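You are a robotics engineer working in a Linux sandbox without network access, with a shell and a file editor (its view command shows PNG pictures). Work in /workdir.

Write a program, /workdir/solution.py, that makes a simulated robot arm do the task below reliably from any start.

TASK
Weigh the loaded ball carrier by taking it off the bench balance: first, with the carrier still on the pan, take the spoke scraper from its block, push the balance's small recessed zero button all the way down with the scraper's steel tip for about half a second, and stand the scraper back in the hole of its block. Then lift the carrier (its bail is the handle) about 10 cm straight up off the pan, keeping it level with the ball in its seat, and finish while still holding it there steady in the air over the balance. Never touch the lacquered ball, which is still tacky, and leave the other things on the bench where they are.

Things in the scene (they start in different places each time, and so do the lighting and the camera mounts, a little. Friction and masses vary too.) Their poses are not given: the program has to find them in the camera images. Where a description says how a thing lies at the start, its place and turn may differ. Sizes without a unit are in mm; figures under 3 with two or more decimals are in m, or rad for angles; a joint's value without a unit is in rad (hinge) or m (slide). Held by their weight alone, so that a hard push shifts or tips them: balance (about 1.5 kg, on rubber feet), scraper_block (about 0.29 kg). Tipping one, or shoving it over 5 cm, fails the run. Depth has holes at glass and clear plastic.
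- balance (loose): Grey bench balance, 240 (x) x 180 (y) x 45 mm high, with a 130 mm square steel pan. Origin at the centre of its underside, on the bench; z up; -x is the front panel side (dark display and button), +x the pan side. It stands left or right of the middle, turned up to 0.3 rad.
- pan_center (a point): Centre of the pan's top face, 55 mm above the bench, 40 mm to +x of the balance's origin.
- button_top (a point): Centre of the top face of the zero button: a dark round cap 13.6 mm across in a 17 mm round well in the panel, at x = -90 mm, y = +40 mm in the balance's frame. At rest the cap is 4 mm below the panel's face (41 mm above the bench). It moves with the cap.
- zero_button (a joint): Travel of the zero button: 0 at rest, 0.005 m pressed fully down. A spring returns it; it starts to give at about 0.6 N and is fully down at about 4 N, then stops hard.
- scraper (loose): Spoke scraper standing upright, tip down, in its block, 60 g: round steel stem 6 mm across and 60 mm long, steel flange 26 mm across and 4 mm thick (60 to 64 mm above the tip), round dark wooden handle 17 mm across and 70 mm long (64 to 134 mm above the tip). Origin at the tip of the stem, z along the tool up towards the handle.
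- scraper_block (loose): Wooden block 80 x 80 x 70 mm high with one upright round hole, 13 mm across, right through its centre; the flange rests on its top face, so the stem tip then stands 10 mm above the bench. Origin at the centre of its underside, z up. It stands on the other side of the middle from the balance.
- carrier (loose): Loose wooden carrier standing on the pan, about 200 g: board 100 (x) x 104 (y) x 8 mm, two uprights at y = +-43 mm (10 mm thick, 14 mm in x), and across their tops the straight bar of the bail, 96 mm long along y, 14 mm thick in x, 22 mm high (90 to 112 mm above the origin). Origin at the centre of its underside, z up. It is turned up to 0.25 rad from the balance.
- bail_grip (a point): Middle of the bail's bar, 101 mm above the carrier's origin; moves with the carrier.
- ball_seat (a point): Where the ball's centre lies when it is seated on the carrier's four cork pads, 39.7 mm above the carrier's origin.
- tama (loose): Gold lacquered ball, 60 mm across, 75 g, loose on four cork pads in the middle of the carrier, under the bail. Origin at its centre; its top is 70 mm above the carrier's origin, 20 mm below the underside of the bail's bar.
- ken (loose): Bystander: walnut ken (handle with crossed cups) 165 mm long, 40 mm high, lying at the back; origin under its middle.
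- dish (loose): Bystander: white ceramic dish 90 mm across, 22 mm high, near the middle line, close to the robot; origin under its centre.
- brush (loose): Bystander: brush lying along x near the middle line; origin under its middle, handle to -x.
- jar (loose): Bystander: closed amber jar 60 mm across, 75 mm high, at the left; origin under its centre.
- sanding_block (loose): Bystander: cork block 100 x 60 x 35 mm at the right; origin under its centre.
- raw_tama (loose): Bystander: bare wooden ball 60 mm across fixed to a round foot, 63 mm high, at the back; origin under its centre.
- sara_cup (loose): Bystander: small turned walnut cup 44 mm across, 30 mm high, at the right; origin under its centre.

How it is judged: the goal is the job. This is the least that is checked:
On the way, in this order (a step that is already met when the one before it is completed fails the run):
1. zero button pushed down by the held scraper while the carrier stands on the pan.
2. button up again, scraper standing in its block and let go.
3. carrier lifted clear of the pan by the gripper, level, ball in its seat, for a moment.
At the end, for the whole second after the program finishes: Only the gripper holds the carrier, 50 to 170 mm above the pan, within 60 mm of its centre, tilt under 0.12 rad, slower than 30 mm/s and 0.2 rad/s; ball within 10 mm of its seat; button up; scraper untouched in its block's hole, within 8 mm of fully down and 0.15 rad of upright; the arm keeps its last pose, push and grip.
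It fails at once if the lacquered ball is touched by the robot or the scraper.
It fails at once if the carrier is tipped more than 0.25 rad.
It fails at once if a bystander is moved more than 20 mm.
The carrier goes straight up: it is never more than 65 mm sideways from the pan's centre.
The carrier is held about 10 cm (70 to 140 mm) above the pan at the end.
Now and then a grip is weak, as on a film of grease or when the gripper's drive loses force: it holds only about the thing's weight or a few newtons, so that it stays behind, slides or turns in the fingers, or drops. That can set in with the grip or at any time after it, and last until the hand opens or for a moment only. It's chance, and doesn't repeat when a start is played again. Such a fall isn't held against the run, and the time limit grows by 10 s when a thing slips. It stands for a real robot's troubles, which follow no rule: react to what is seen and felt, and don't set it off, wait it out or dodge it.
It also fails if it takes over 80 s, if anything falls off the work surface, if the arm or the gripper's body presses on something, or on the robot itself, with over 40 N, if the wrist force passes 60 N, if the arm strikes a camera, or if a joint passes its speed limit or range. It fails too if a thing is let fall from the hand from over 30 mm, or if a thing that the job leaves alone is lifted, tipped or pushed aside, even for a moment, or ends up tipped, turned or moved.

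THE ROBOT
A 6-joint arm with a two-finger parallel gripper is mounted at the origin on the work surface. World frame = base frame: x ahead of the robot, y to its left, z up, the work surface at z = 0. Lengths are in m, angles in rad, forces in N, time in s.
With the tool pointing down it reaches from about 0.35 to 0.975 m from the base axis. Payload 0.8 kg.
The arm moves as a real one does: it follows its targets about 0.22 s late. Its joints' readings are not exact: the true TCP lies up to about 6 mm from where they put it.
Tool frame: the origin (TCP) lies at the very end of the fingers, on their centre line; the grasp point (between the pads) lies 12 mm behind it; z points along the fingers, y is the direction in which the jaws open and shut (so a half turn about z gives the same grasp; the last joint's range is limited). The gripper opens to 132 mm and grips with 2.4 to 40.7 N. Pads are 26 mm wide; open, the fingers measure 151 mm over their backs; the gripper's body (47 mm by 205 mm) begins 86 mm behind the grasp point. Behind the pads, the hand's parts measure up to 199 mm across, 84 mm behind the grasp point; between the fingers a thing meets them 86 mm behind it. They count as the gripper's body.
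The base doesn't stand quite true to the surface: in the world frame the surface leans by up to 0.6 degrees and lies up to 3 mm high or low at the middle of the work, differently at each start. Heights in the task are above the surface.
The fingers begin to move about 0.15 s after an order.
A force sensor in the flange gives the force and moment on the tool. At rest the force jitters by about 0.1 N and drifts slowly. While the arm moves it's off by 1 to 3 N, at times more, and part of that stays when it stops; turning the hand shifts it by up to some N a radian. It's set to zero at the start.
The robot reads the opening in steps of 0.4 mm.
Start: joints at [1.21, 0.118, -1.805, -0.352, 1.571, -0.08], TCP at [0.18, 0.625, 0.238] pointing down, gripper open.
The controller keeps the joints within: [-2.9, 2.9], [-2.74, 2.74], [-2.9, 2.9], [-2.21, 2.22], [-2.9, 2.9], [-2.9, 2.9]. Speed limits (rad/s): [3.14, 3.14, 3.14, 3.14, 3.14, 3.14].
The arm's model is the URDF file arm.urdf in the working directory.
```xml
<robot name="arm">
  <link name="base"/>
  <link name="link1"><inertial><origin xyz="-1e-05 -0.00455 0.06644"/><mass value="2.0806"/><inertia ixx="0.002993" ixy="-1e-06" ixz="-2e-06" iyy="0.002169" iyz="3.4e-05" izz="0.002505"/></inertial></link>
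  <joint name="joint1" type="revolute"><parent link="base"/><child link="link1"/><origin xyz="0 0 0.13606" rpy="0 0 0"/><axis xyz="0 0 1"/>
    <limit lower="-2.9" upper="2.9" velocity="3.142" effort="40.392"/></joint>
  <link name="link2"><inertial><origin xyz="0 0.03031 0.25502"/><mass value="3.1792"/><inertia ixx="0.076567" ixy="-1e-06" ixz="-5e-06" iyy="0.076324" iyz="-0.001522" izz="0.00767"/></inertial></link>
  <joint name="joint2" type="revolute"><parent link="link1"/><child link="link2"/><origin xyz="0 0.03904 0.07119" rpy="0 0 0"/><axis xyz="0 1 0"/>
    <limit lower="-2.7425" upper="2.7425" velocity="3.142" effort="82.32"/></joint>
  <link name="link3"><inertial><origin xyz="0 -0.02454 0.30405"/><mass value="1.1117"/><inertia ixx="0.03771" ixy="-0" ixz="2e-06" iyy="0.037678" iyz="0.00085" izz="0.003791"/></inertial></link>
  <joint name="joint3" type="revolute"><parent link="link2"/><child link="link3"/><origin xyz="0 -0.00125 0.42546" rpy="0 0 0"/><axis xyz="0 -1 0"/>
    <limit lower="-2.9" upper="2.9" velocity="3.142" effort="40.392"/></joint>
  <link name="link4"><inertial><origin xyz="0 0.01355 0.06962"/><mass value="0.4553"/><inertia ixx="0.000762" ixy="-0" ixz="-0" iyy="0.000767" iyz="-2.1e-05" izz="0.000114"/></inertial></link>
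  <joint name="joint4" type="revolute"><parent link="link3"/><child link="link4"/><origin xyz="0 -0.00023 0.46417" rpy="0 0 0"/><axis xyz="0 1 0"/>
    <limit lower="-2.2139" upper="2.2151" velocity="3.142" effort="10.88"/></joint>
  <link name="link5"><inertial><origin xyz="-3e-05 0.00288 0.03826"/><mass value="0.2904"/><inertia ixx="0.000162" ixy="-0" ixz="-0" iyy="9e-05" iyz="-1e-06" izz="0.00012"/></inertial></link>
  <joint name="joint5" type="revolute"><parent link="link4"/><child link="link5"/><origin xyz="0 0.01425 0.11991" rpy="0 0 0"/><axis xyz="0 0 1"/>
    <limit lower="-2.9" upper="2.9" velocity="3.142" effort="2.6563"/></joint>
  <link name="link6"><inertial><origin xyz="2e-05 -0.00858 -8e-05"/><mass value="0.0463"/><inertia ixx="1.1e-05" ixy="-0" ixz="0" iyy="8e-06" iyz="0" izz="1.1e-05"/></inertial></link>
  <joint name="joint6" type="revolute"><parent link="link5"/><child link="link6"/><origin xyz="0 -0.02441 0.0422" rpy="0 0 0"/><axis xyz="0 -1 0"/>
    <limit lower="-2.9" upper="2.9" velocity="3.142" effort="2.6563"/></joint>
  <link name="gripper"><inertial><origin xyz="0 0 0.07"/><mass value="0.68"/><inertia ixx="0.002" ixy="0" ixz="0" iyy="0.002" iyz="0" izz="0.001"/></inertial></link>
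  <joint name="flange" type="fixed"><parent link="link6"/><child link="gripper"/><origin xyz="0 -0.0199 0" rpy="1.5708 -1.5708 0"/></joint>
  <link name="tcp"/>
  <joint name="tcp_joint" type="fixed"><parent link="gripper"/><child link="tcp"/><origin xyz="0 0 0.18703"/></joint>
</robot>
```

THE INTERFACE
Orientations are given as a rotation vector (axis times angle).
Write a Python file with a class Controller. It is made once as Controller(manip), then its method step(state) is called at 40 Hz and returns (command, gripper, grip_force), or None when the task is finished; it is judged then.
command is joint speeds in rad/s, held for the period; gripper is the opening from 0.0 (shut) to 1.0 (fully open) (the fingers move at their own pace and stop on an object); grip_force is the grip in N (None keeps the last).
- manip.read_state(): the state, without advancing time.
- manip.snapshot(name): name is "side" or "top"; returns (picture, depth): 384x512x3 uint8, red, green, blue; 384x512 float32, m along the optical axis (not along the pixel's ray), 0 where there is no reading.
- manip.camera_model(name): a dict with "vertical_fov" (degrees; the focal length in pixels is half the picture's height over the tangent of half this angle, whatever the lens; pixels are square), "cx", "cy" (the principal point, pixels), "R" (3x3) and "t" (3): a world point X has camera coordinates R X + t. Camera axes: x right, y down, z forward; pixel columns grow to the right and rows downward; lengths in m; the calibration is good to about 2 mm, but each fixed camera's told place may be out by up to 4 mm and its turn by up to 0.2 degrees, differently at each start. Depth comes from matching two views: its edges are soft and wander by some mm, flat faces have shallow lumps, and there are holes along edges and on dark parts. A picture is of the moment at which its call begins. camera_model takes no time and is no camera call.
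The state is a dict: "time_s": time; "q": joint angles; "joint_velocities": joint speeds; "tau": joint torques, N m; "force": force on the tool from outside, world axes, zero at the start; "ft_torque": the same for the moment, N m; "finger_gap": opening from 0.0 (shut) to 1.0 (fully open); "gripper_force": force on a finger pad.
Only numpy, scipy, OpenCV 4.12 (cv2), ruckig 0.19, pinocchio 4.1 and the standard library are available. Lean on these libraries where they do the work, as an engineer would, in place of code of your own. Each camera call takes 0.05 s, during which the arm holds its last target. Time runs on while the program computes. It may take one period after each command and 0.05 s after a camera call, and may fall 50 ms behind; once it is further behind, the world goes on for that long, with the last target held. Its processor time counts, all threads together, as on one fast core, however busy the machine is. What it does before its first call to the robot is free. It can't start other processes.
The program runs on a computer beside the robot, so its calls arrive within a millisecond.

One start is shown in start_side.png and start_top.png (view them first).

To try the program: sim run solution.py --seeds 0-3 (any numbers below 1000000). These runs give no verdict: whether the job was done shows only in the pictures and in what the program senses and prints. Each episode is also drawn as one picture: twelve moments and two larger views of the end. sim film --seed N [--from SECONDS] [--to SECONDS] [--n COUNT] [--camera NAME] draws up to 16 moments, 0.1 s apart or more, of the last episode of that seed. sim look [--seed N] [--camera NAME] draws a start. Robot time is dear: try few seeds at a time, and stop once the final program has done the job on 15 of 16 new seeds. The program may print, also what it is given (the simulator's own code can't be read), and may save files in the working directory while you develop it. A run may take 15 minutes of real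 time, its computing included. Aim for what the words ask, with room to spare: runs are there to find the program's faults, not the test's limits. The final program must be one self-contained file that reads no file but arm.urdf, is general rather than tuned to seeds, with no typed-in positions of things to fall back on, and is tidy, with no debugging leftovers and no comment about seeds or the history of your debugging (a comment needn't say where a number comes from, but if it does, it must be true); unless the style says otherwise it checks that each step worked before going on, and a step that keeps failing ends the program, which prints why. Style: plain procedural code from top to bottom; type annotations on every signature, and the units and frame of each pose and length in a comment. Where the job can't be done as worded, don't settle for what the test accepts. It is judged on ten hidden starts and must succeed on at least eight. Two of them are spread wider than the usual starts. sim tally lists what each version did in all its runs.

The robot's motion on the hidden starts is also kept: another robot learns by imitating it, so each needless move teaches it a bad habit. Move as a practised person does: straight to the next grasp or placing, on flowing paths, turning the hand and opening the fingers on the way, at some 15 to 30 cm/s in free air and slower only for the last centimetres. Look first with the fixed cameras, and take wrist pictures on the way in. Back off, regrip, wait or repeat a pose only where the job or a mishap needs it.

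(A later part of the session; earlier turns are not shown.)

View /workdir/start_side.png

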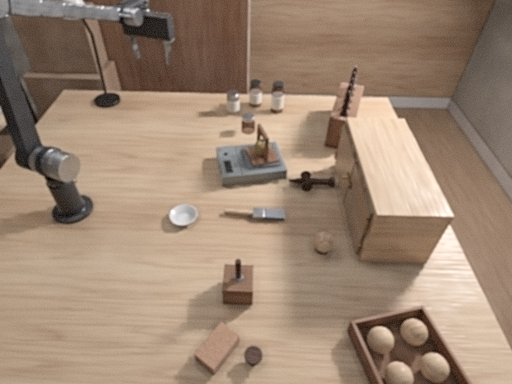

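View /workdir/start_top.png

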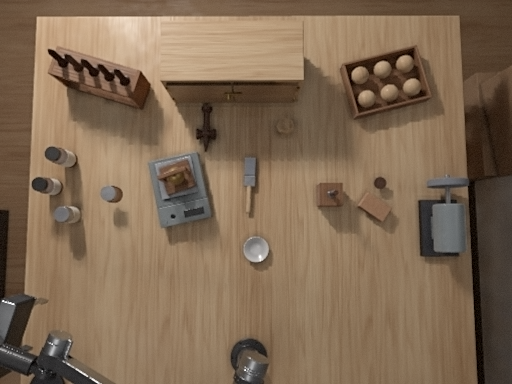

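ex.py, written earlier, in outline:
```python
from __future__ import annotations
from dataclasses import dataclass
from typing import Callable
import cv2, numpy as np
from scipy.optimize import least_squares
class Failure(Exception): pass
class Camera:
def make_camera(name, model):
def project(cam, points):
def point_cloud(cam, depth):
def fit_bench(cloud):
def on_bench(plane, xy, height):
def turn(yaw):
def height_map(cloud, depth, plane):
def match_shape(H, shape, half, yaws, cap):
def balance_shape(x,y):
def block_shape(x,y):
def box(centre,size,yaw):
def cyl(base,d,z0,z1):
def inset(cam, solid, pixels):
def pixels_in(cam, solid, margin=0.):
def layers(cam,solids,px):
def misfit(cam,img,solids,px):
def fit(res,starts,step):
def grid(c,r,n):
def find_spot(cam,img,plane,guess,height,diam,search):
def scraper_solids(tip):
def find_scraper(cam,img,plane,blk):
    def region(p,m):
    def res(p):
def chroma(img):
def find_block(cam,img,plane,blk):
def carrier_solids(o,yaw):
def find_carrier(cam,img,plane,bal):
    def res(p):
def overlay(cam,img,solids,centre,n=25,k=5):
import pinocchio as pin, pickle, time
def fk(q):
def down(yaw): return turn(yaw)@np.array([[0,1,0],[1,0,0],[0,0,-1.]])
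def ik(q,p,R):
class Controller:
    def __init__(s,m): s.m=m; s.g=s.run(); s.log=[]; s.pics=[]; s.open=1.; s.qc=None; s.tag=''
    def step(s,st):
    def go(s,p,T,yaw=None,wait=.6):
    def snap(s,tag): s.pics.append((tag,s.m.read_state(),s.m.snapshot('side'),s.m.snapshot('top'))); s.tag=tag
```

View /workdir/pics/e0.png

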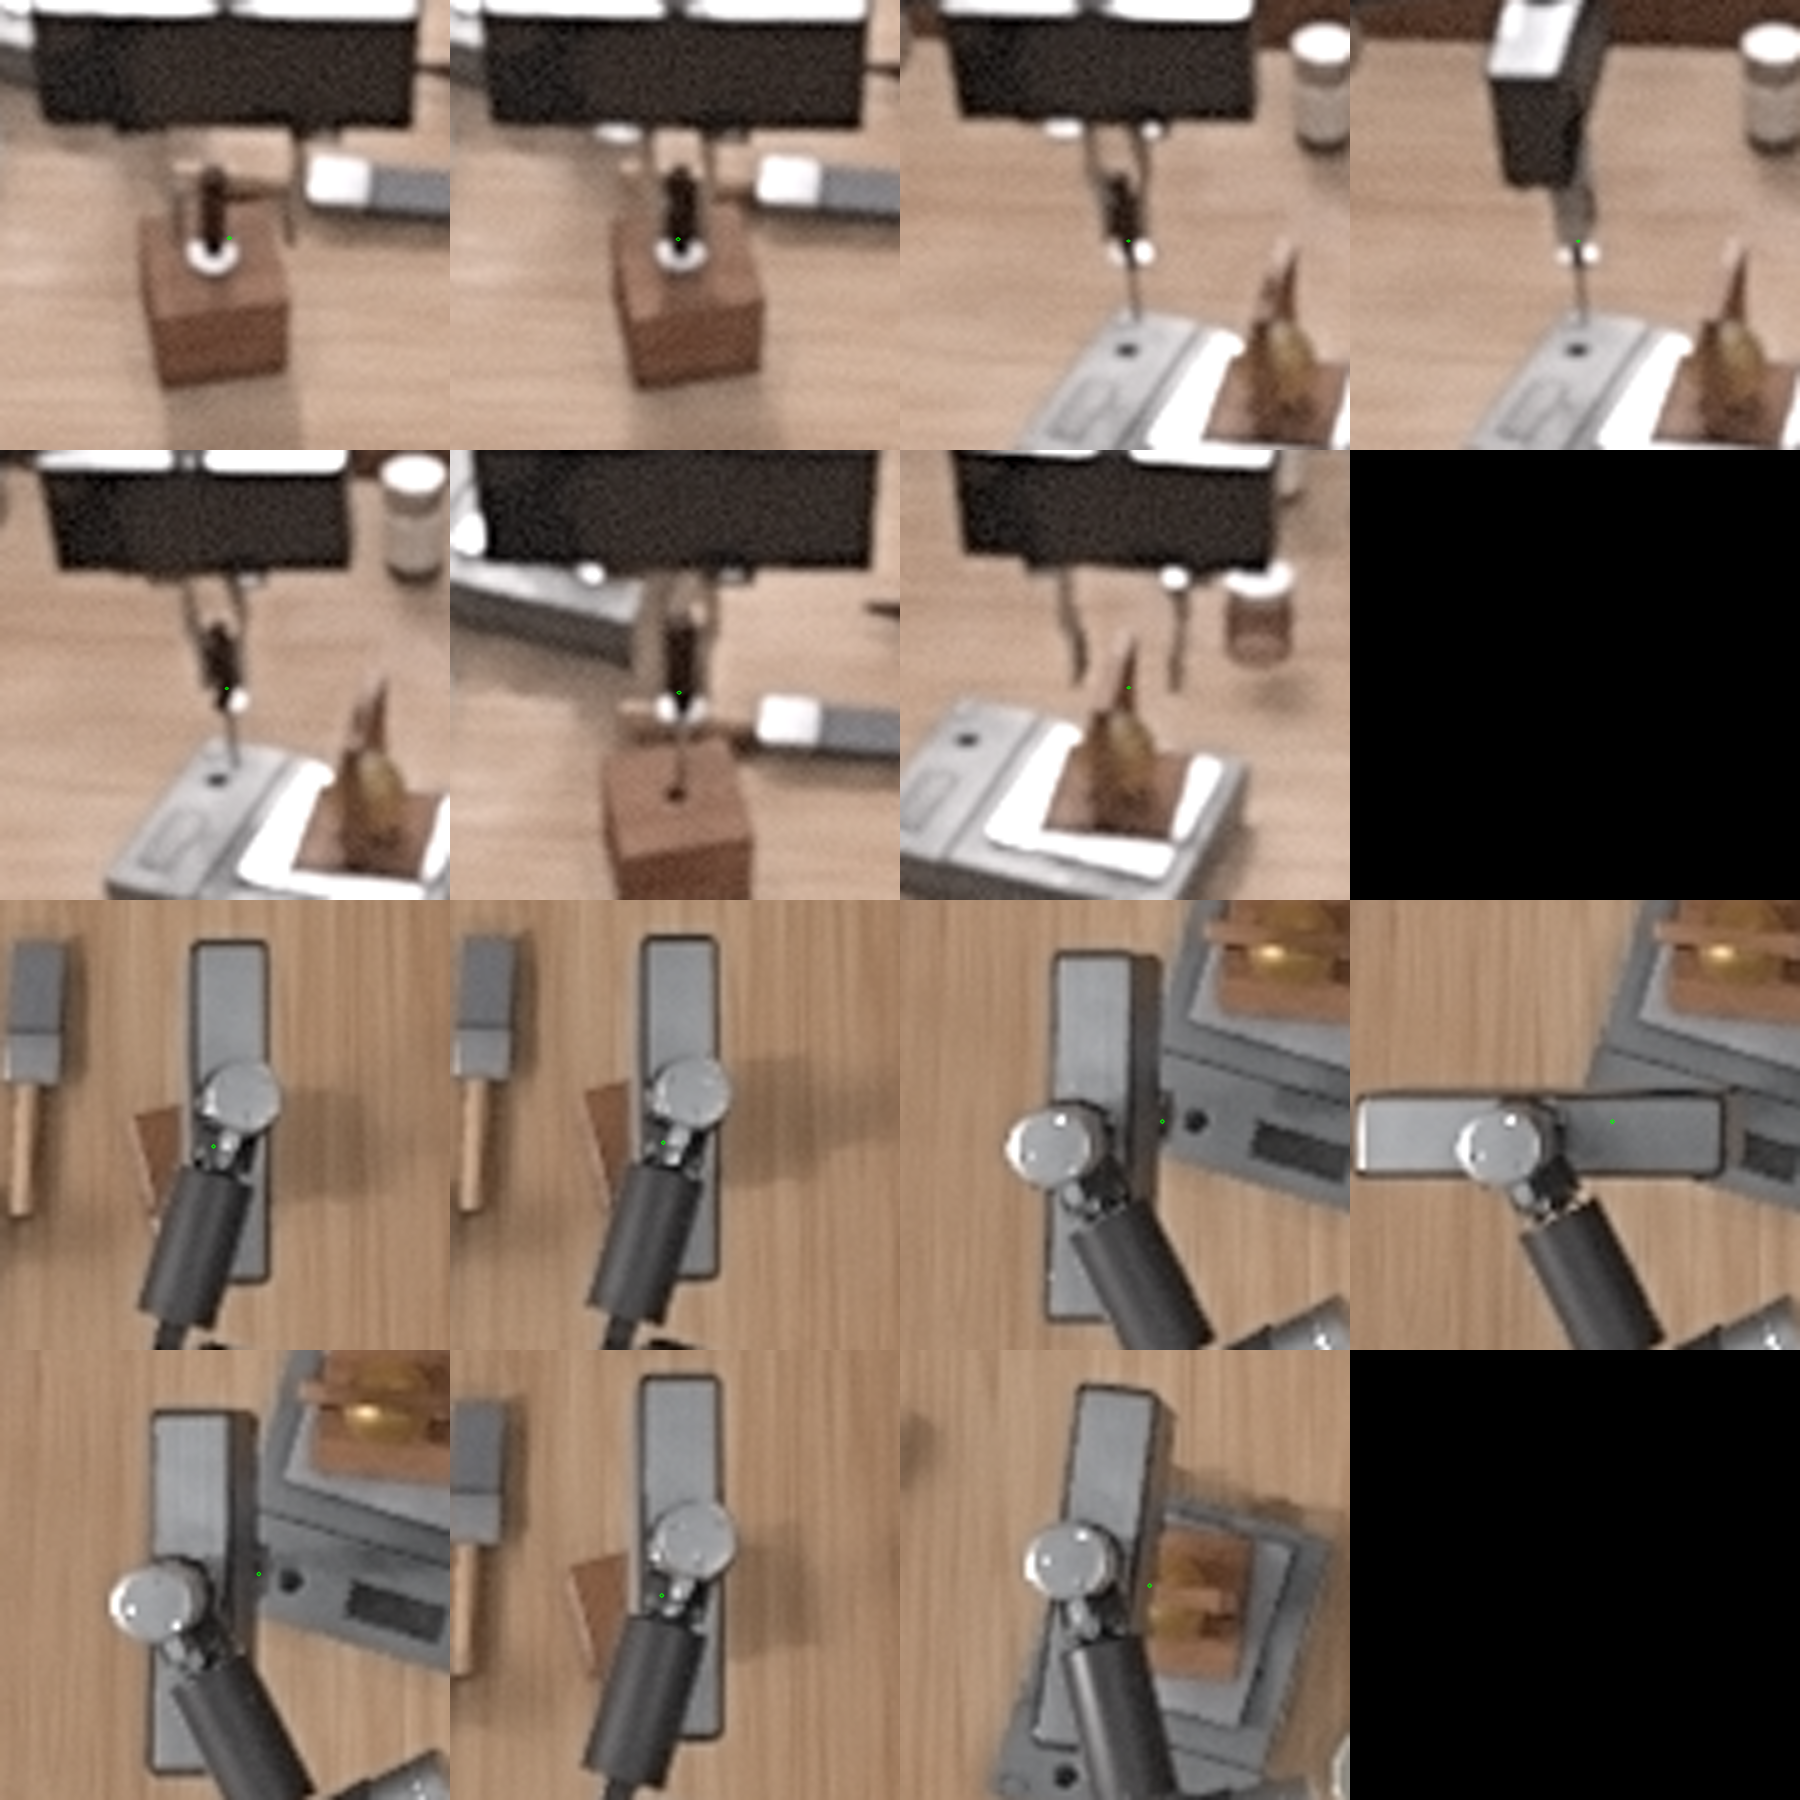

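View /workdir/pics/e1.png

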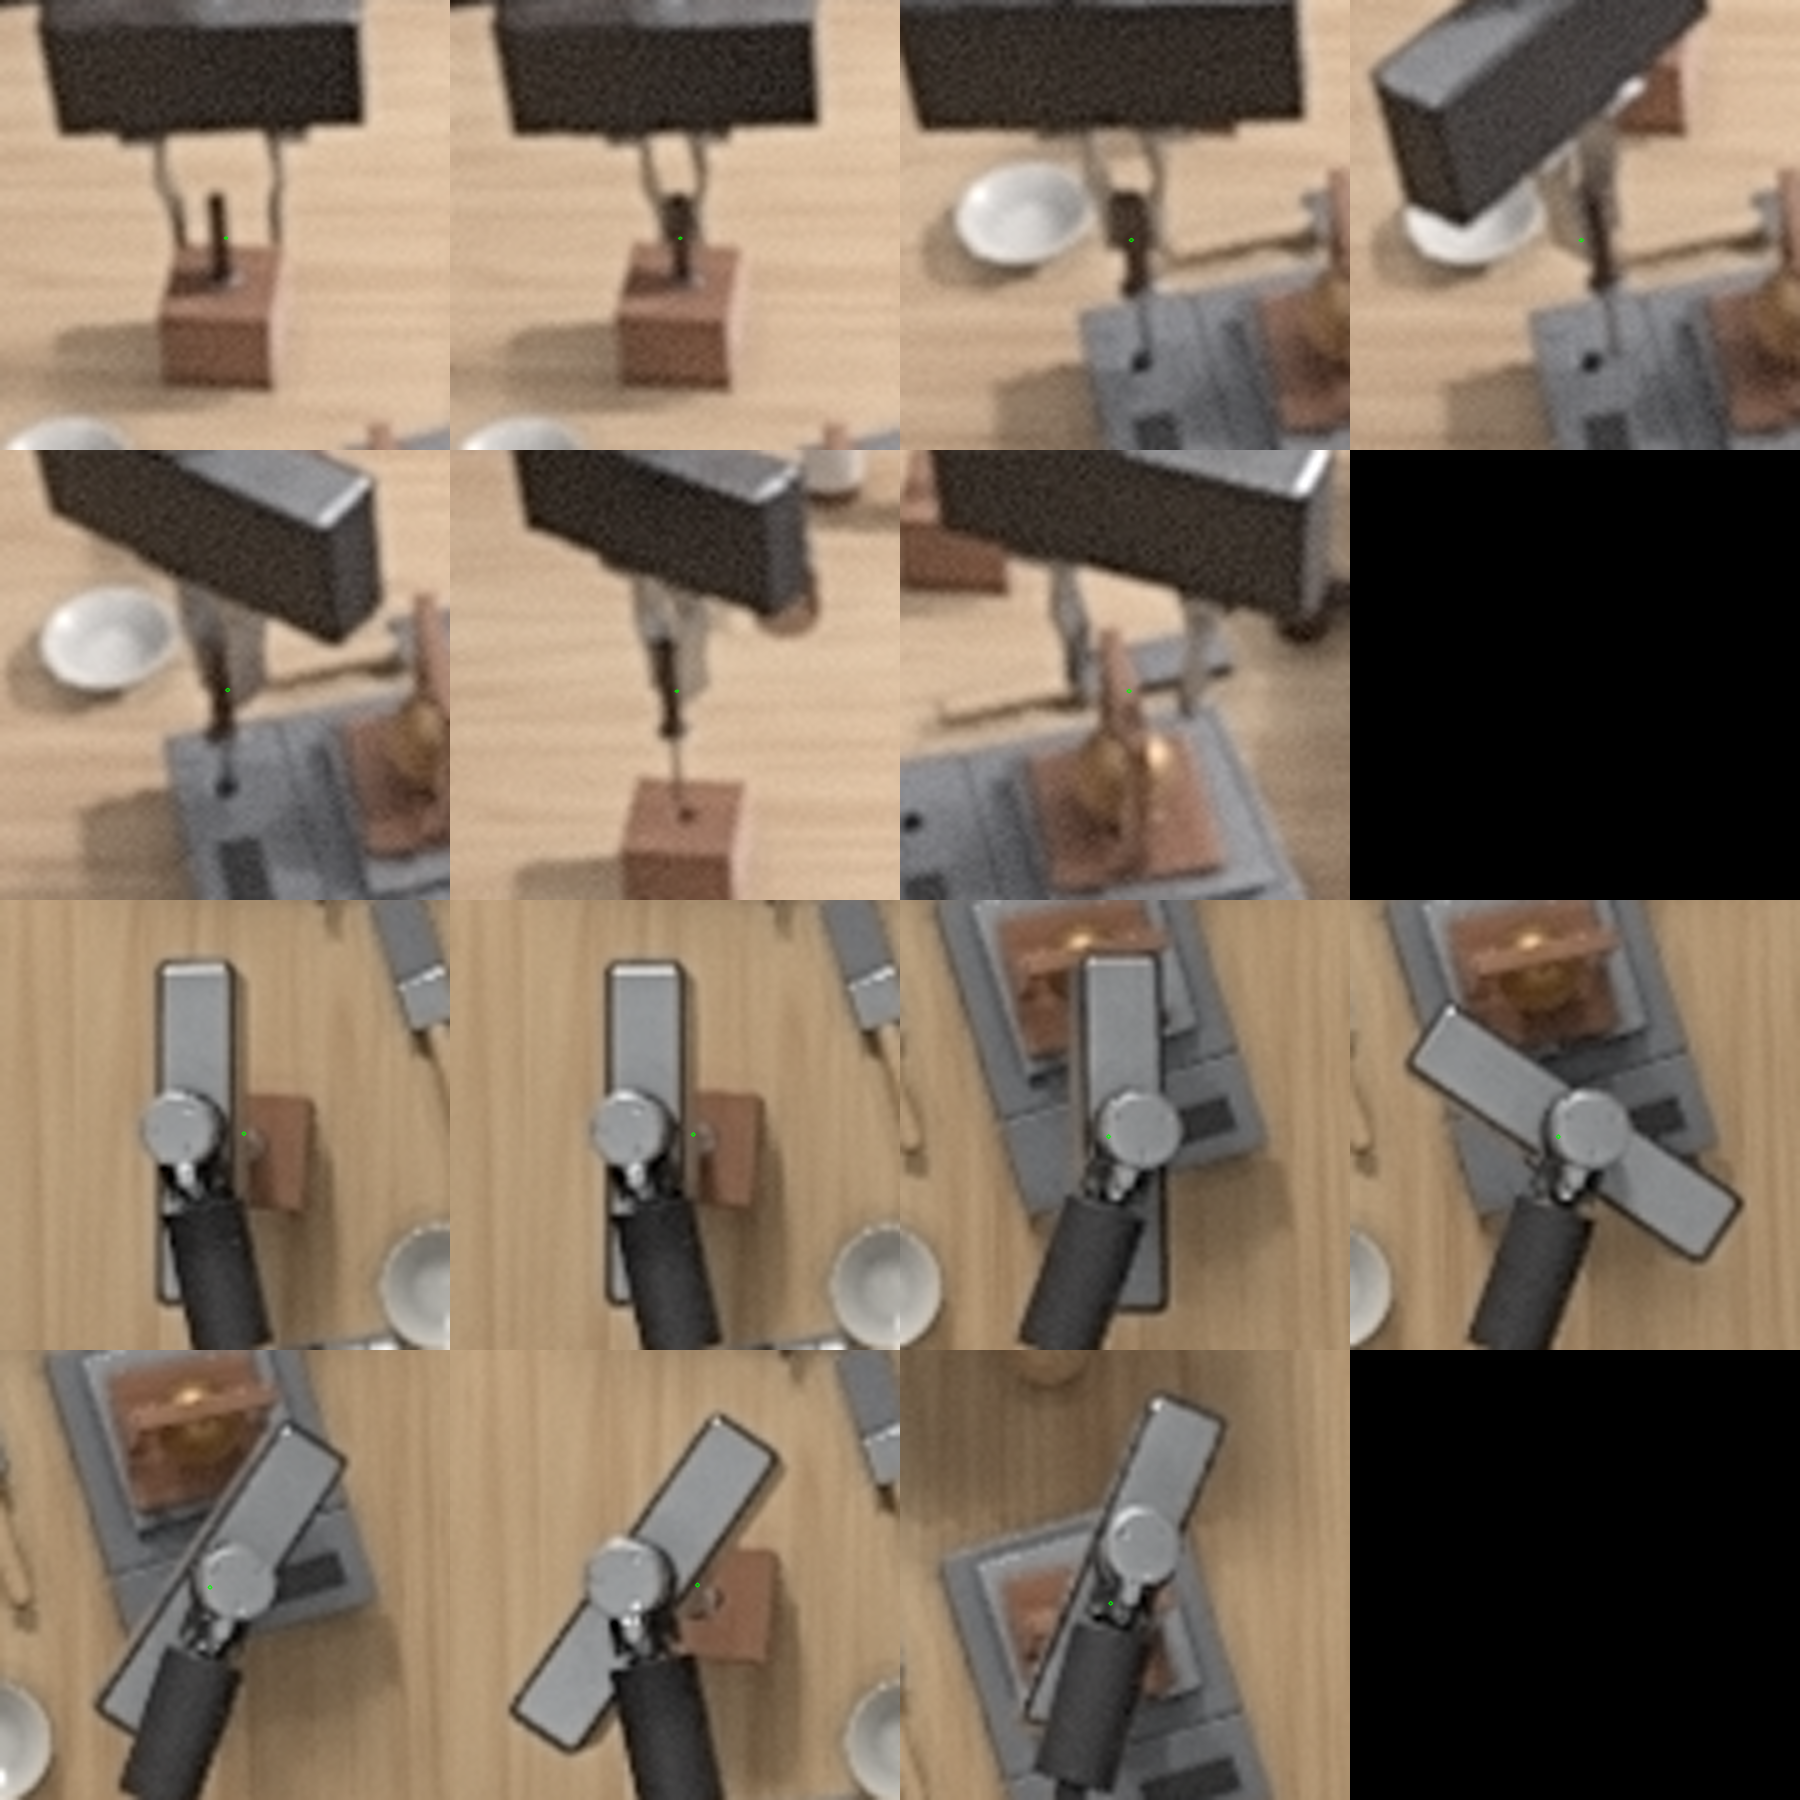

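```bash
cd /workdir; cat > t3.py <<'E'
from ex import *
import glob
np.set_printoptions(suppress=True,linewidth=200,precision=2)
fs=sorted(glob.glob('data/ex_*'))
log,pics,info=pickle.load(open(fs[0],'rb'))
t=np.array([l['time_s'] for l in log]);q=np.array([l['q'] for l in log]);qc=np.array([l['qc'] for l in log])
print('q range',q.min(0),q.max(0)); print(t[:6],(q[:30:2]-q[0])*1000)
T=np.arange(0,t[-1],.005)
from scipy.signal import lfilter
for j in range(6):
    def r(p):
        u=np.interp(T-p[0],t,qc[:,j])-qc[0,j]
        for tau in p[1:3]:
            a=np.exp(-.005/abs(tau)); u=lfilter([1-a],[1,-a],u)
        return (np.interp(t,T,u)+qc[0,j]+p[3]-q[:,j])[(t>1)&((t<19)|(t>22))]
    s=least_squares(r,[.08,.1,.03,0],loss='soft_l1',f_scale=.003); print(j,s.x*1000,np.std(s.fun)*1000)
def tool_box(P,R,lo,hi): return P+np.array([[x,y,z] for x in(lo[0],hi[0]) for y in(lo[1],hi[1]) for z in(lo[2],hi[2])])@R.T
rows=[]
for f in fs:
    log,pics,info=pickle.load(open(f,'rb'))
    for c,j in(('side',2),('top',3)):
        cam=make_camera(c,info[c]); row=[]
        for p in pics:
            P,R=fk(p[1]['q'])
            if c=='top' and p[0]!='start':
                W=(point_cloud(cam,p[j][1])-P)@R; k=(abs(W[...,0])<.012)&(abs(W[...,1])>.05)&(abs(W[...,1])<.09)&(W[...,2]<-.12)&(W[...,2]>-.19)
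                print(p[0],np.median(W[k][:,2]).round(4),end=' ')
            if p[0] in('around','hover','bail'):
                row.append(overlay(cam,p[j][0],[tool_box(P,R,(-.0235,-.1025,-.098),(.0235,.1025,-.17)),tool_box(P,R,(-.0235,-.1025,-.17),(.0235,.1025,-.17))],P+UP*.13,n=50,k=5))
        rows.append(np.hstack(row))
    print()
cv2.imwrite('pics/t.png',np.vstack(rows))
E
python3 t3.py
```

View /workdir/pics/t.png

```text
q range [-0.3  -0.39 -2.4  -0.78  1.56 -2.67] [ 1.21  0.19 -1.8  -0.31  1.59 -0.08]
[0.   0.39 0.42 0.44 0.47 0.49] [[  0.     0.     0.     0.     0.     0.  ]
 [ -0.02  -0.08   0.22  -0.28   0.07   0.04]
 [ -0.01  -0.22   0.36  -4.06   0.03   0.03]
 [ -0.05  -0.16  -0.89 -12.05   0.78   0.04]
 [ -0.19  -2.38  -2.51 -21.91   1.39   0.05]
 [ -0.13  -5.83  -4.34 -30.52   1.71  -0.64]
 [ -0.21  -9.59  -7.71 -35.87   3.17  -1.61]
 [ -0.57 -13.24 -12.52 -39.     4.13  -3.24]
 [ -1.23 -17.32 -18.07 -41.41   4.37  -5.71]
 [ -2.25 -22.28 -23.95 -43.75   4.55  -9.24]
 [ -5.55 -28.62 -30.54 -45.79  13.18 -14.05]
 [-11.08 -36.06 -38.17 -47.6   10.04 -20.32]
 [-18.93 -45.14 -47.62 -48.64   4.5  -28.15]
 [-27.67 -55.58 -58.69 -49.62   3.39 -37.85]
 [-37.46 -67.89 -71.49 -50.32   6.42 -49.59]]
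0 [146.68  33.4   33.39  -0.67] 1.996956154205665
1 [117.52 103.24  -0.3   -8.02] 2.420344140555775
2 [112.6  117.54  -0.04   0.66] 3.148486060720869
3 [ 39.67  90.27  90.27 -15.01] 1.2673435360453327
4 [-4132.49     2.       2.02     2.51] 3.1080658126560747
5 [52.96 81.87 81.87  0.41] 2.6444717004833076
above -0.1834 around -0.1832 closed -0.1845 out -0.1853 hover -0.1841 hover90 -0.1846 hover0 -0.1839 pressed -0.1833 overhole -0.1834 in -0.1821 bail -0.1859 up -0.1869 
above -0.1848 around -0.1848 closed -0.1845 out -0.1867 hover -0.1851 hover90 -0.186 hover0 -0.1842 pressed -0.1841 overhole -0.1861 in -0.1847 bail -0.1819 up -0.1863
```

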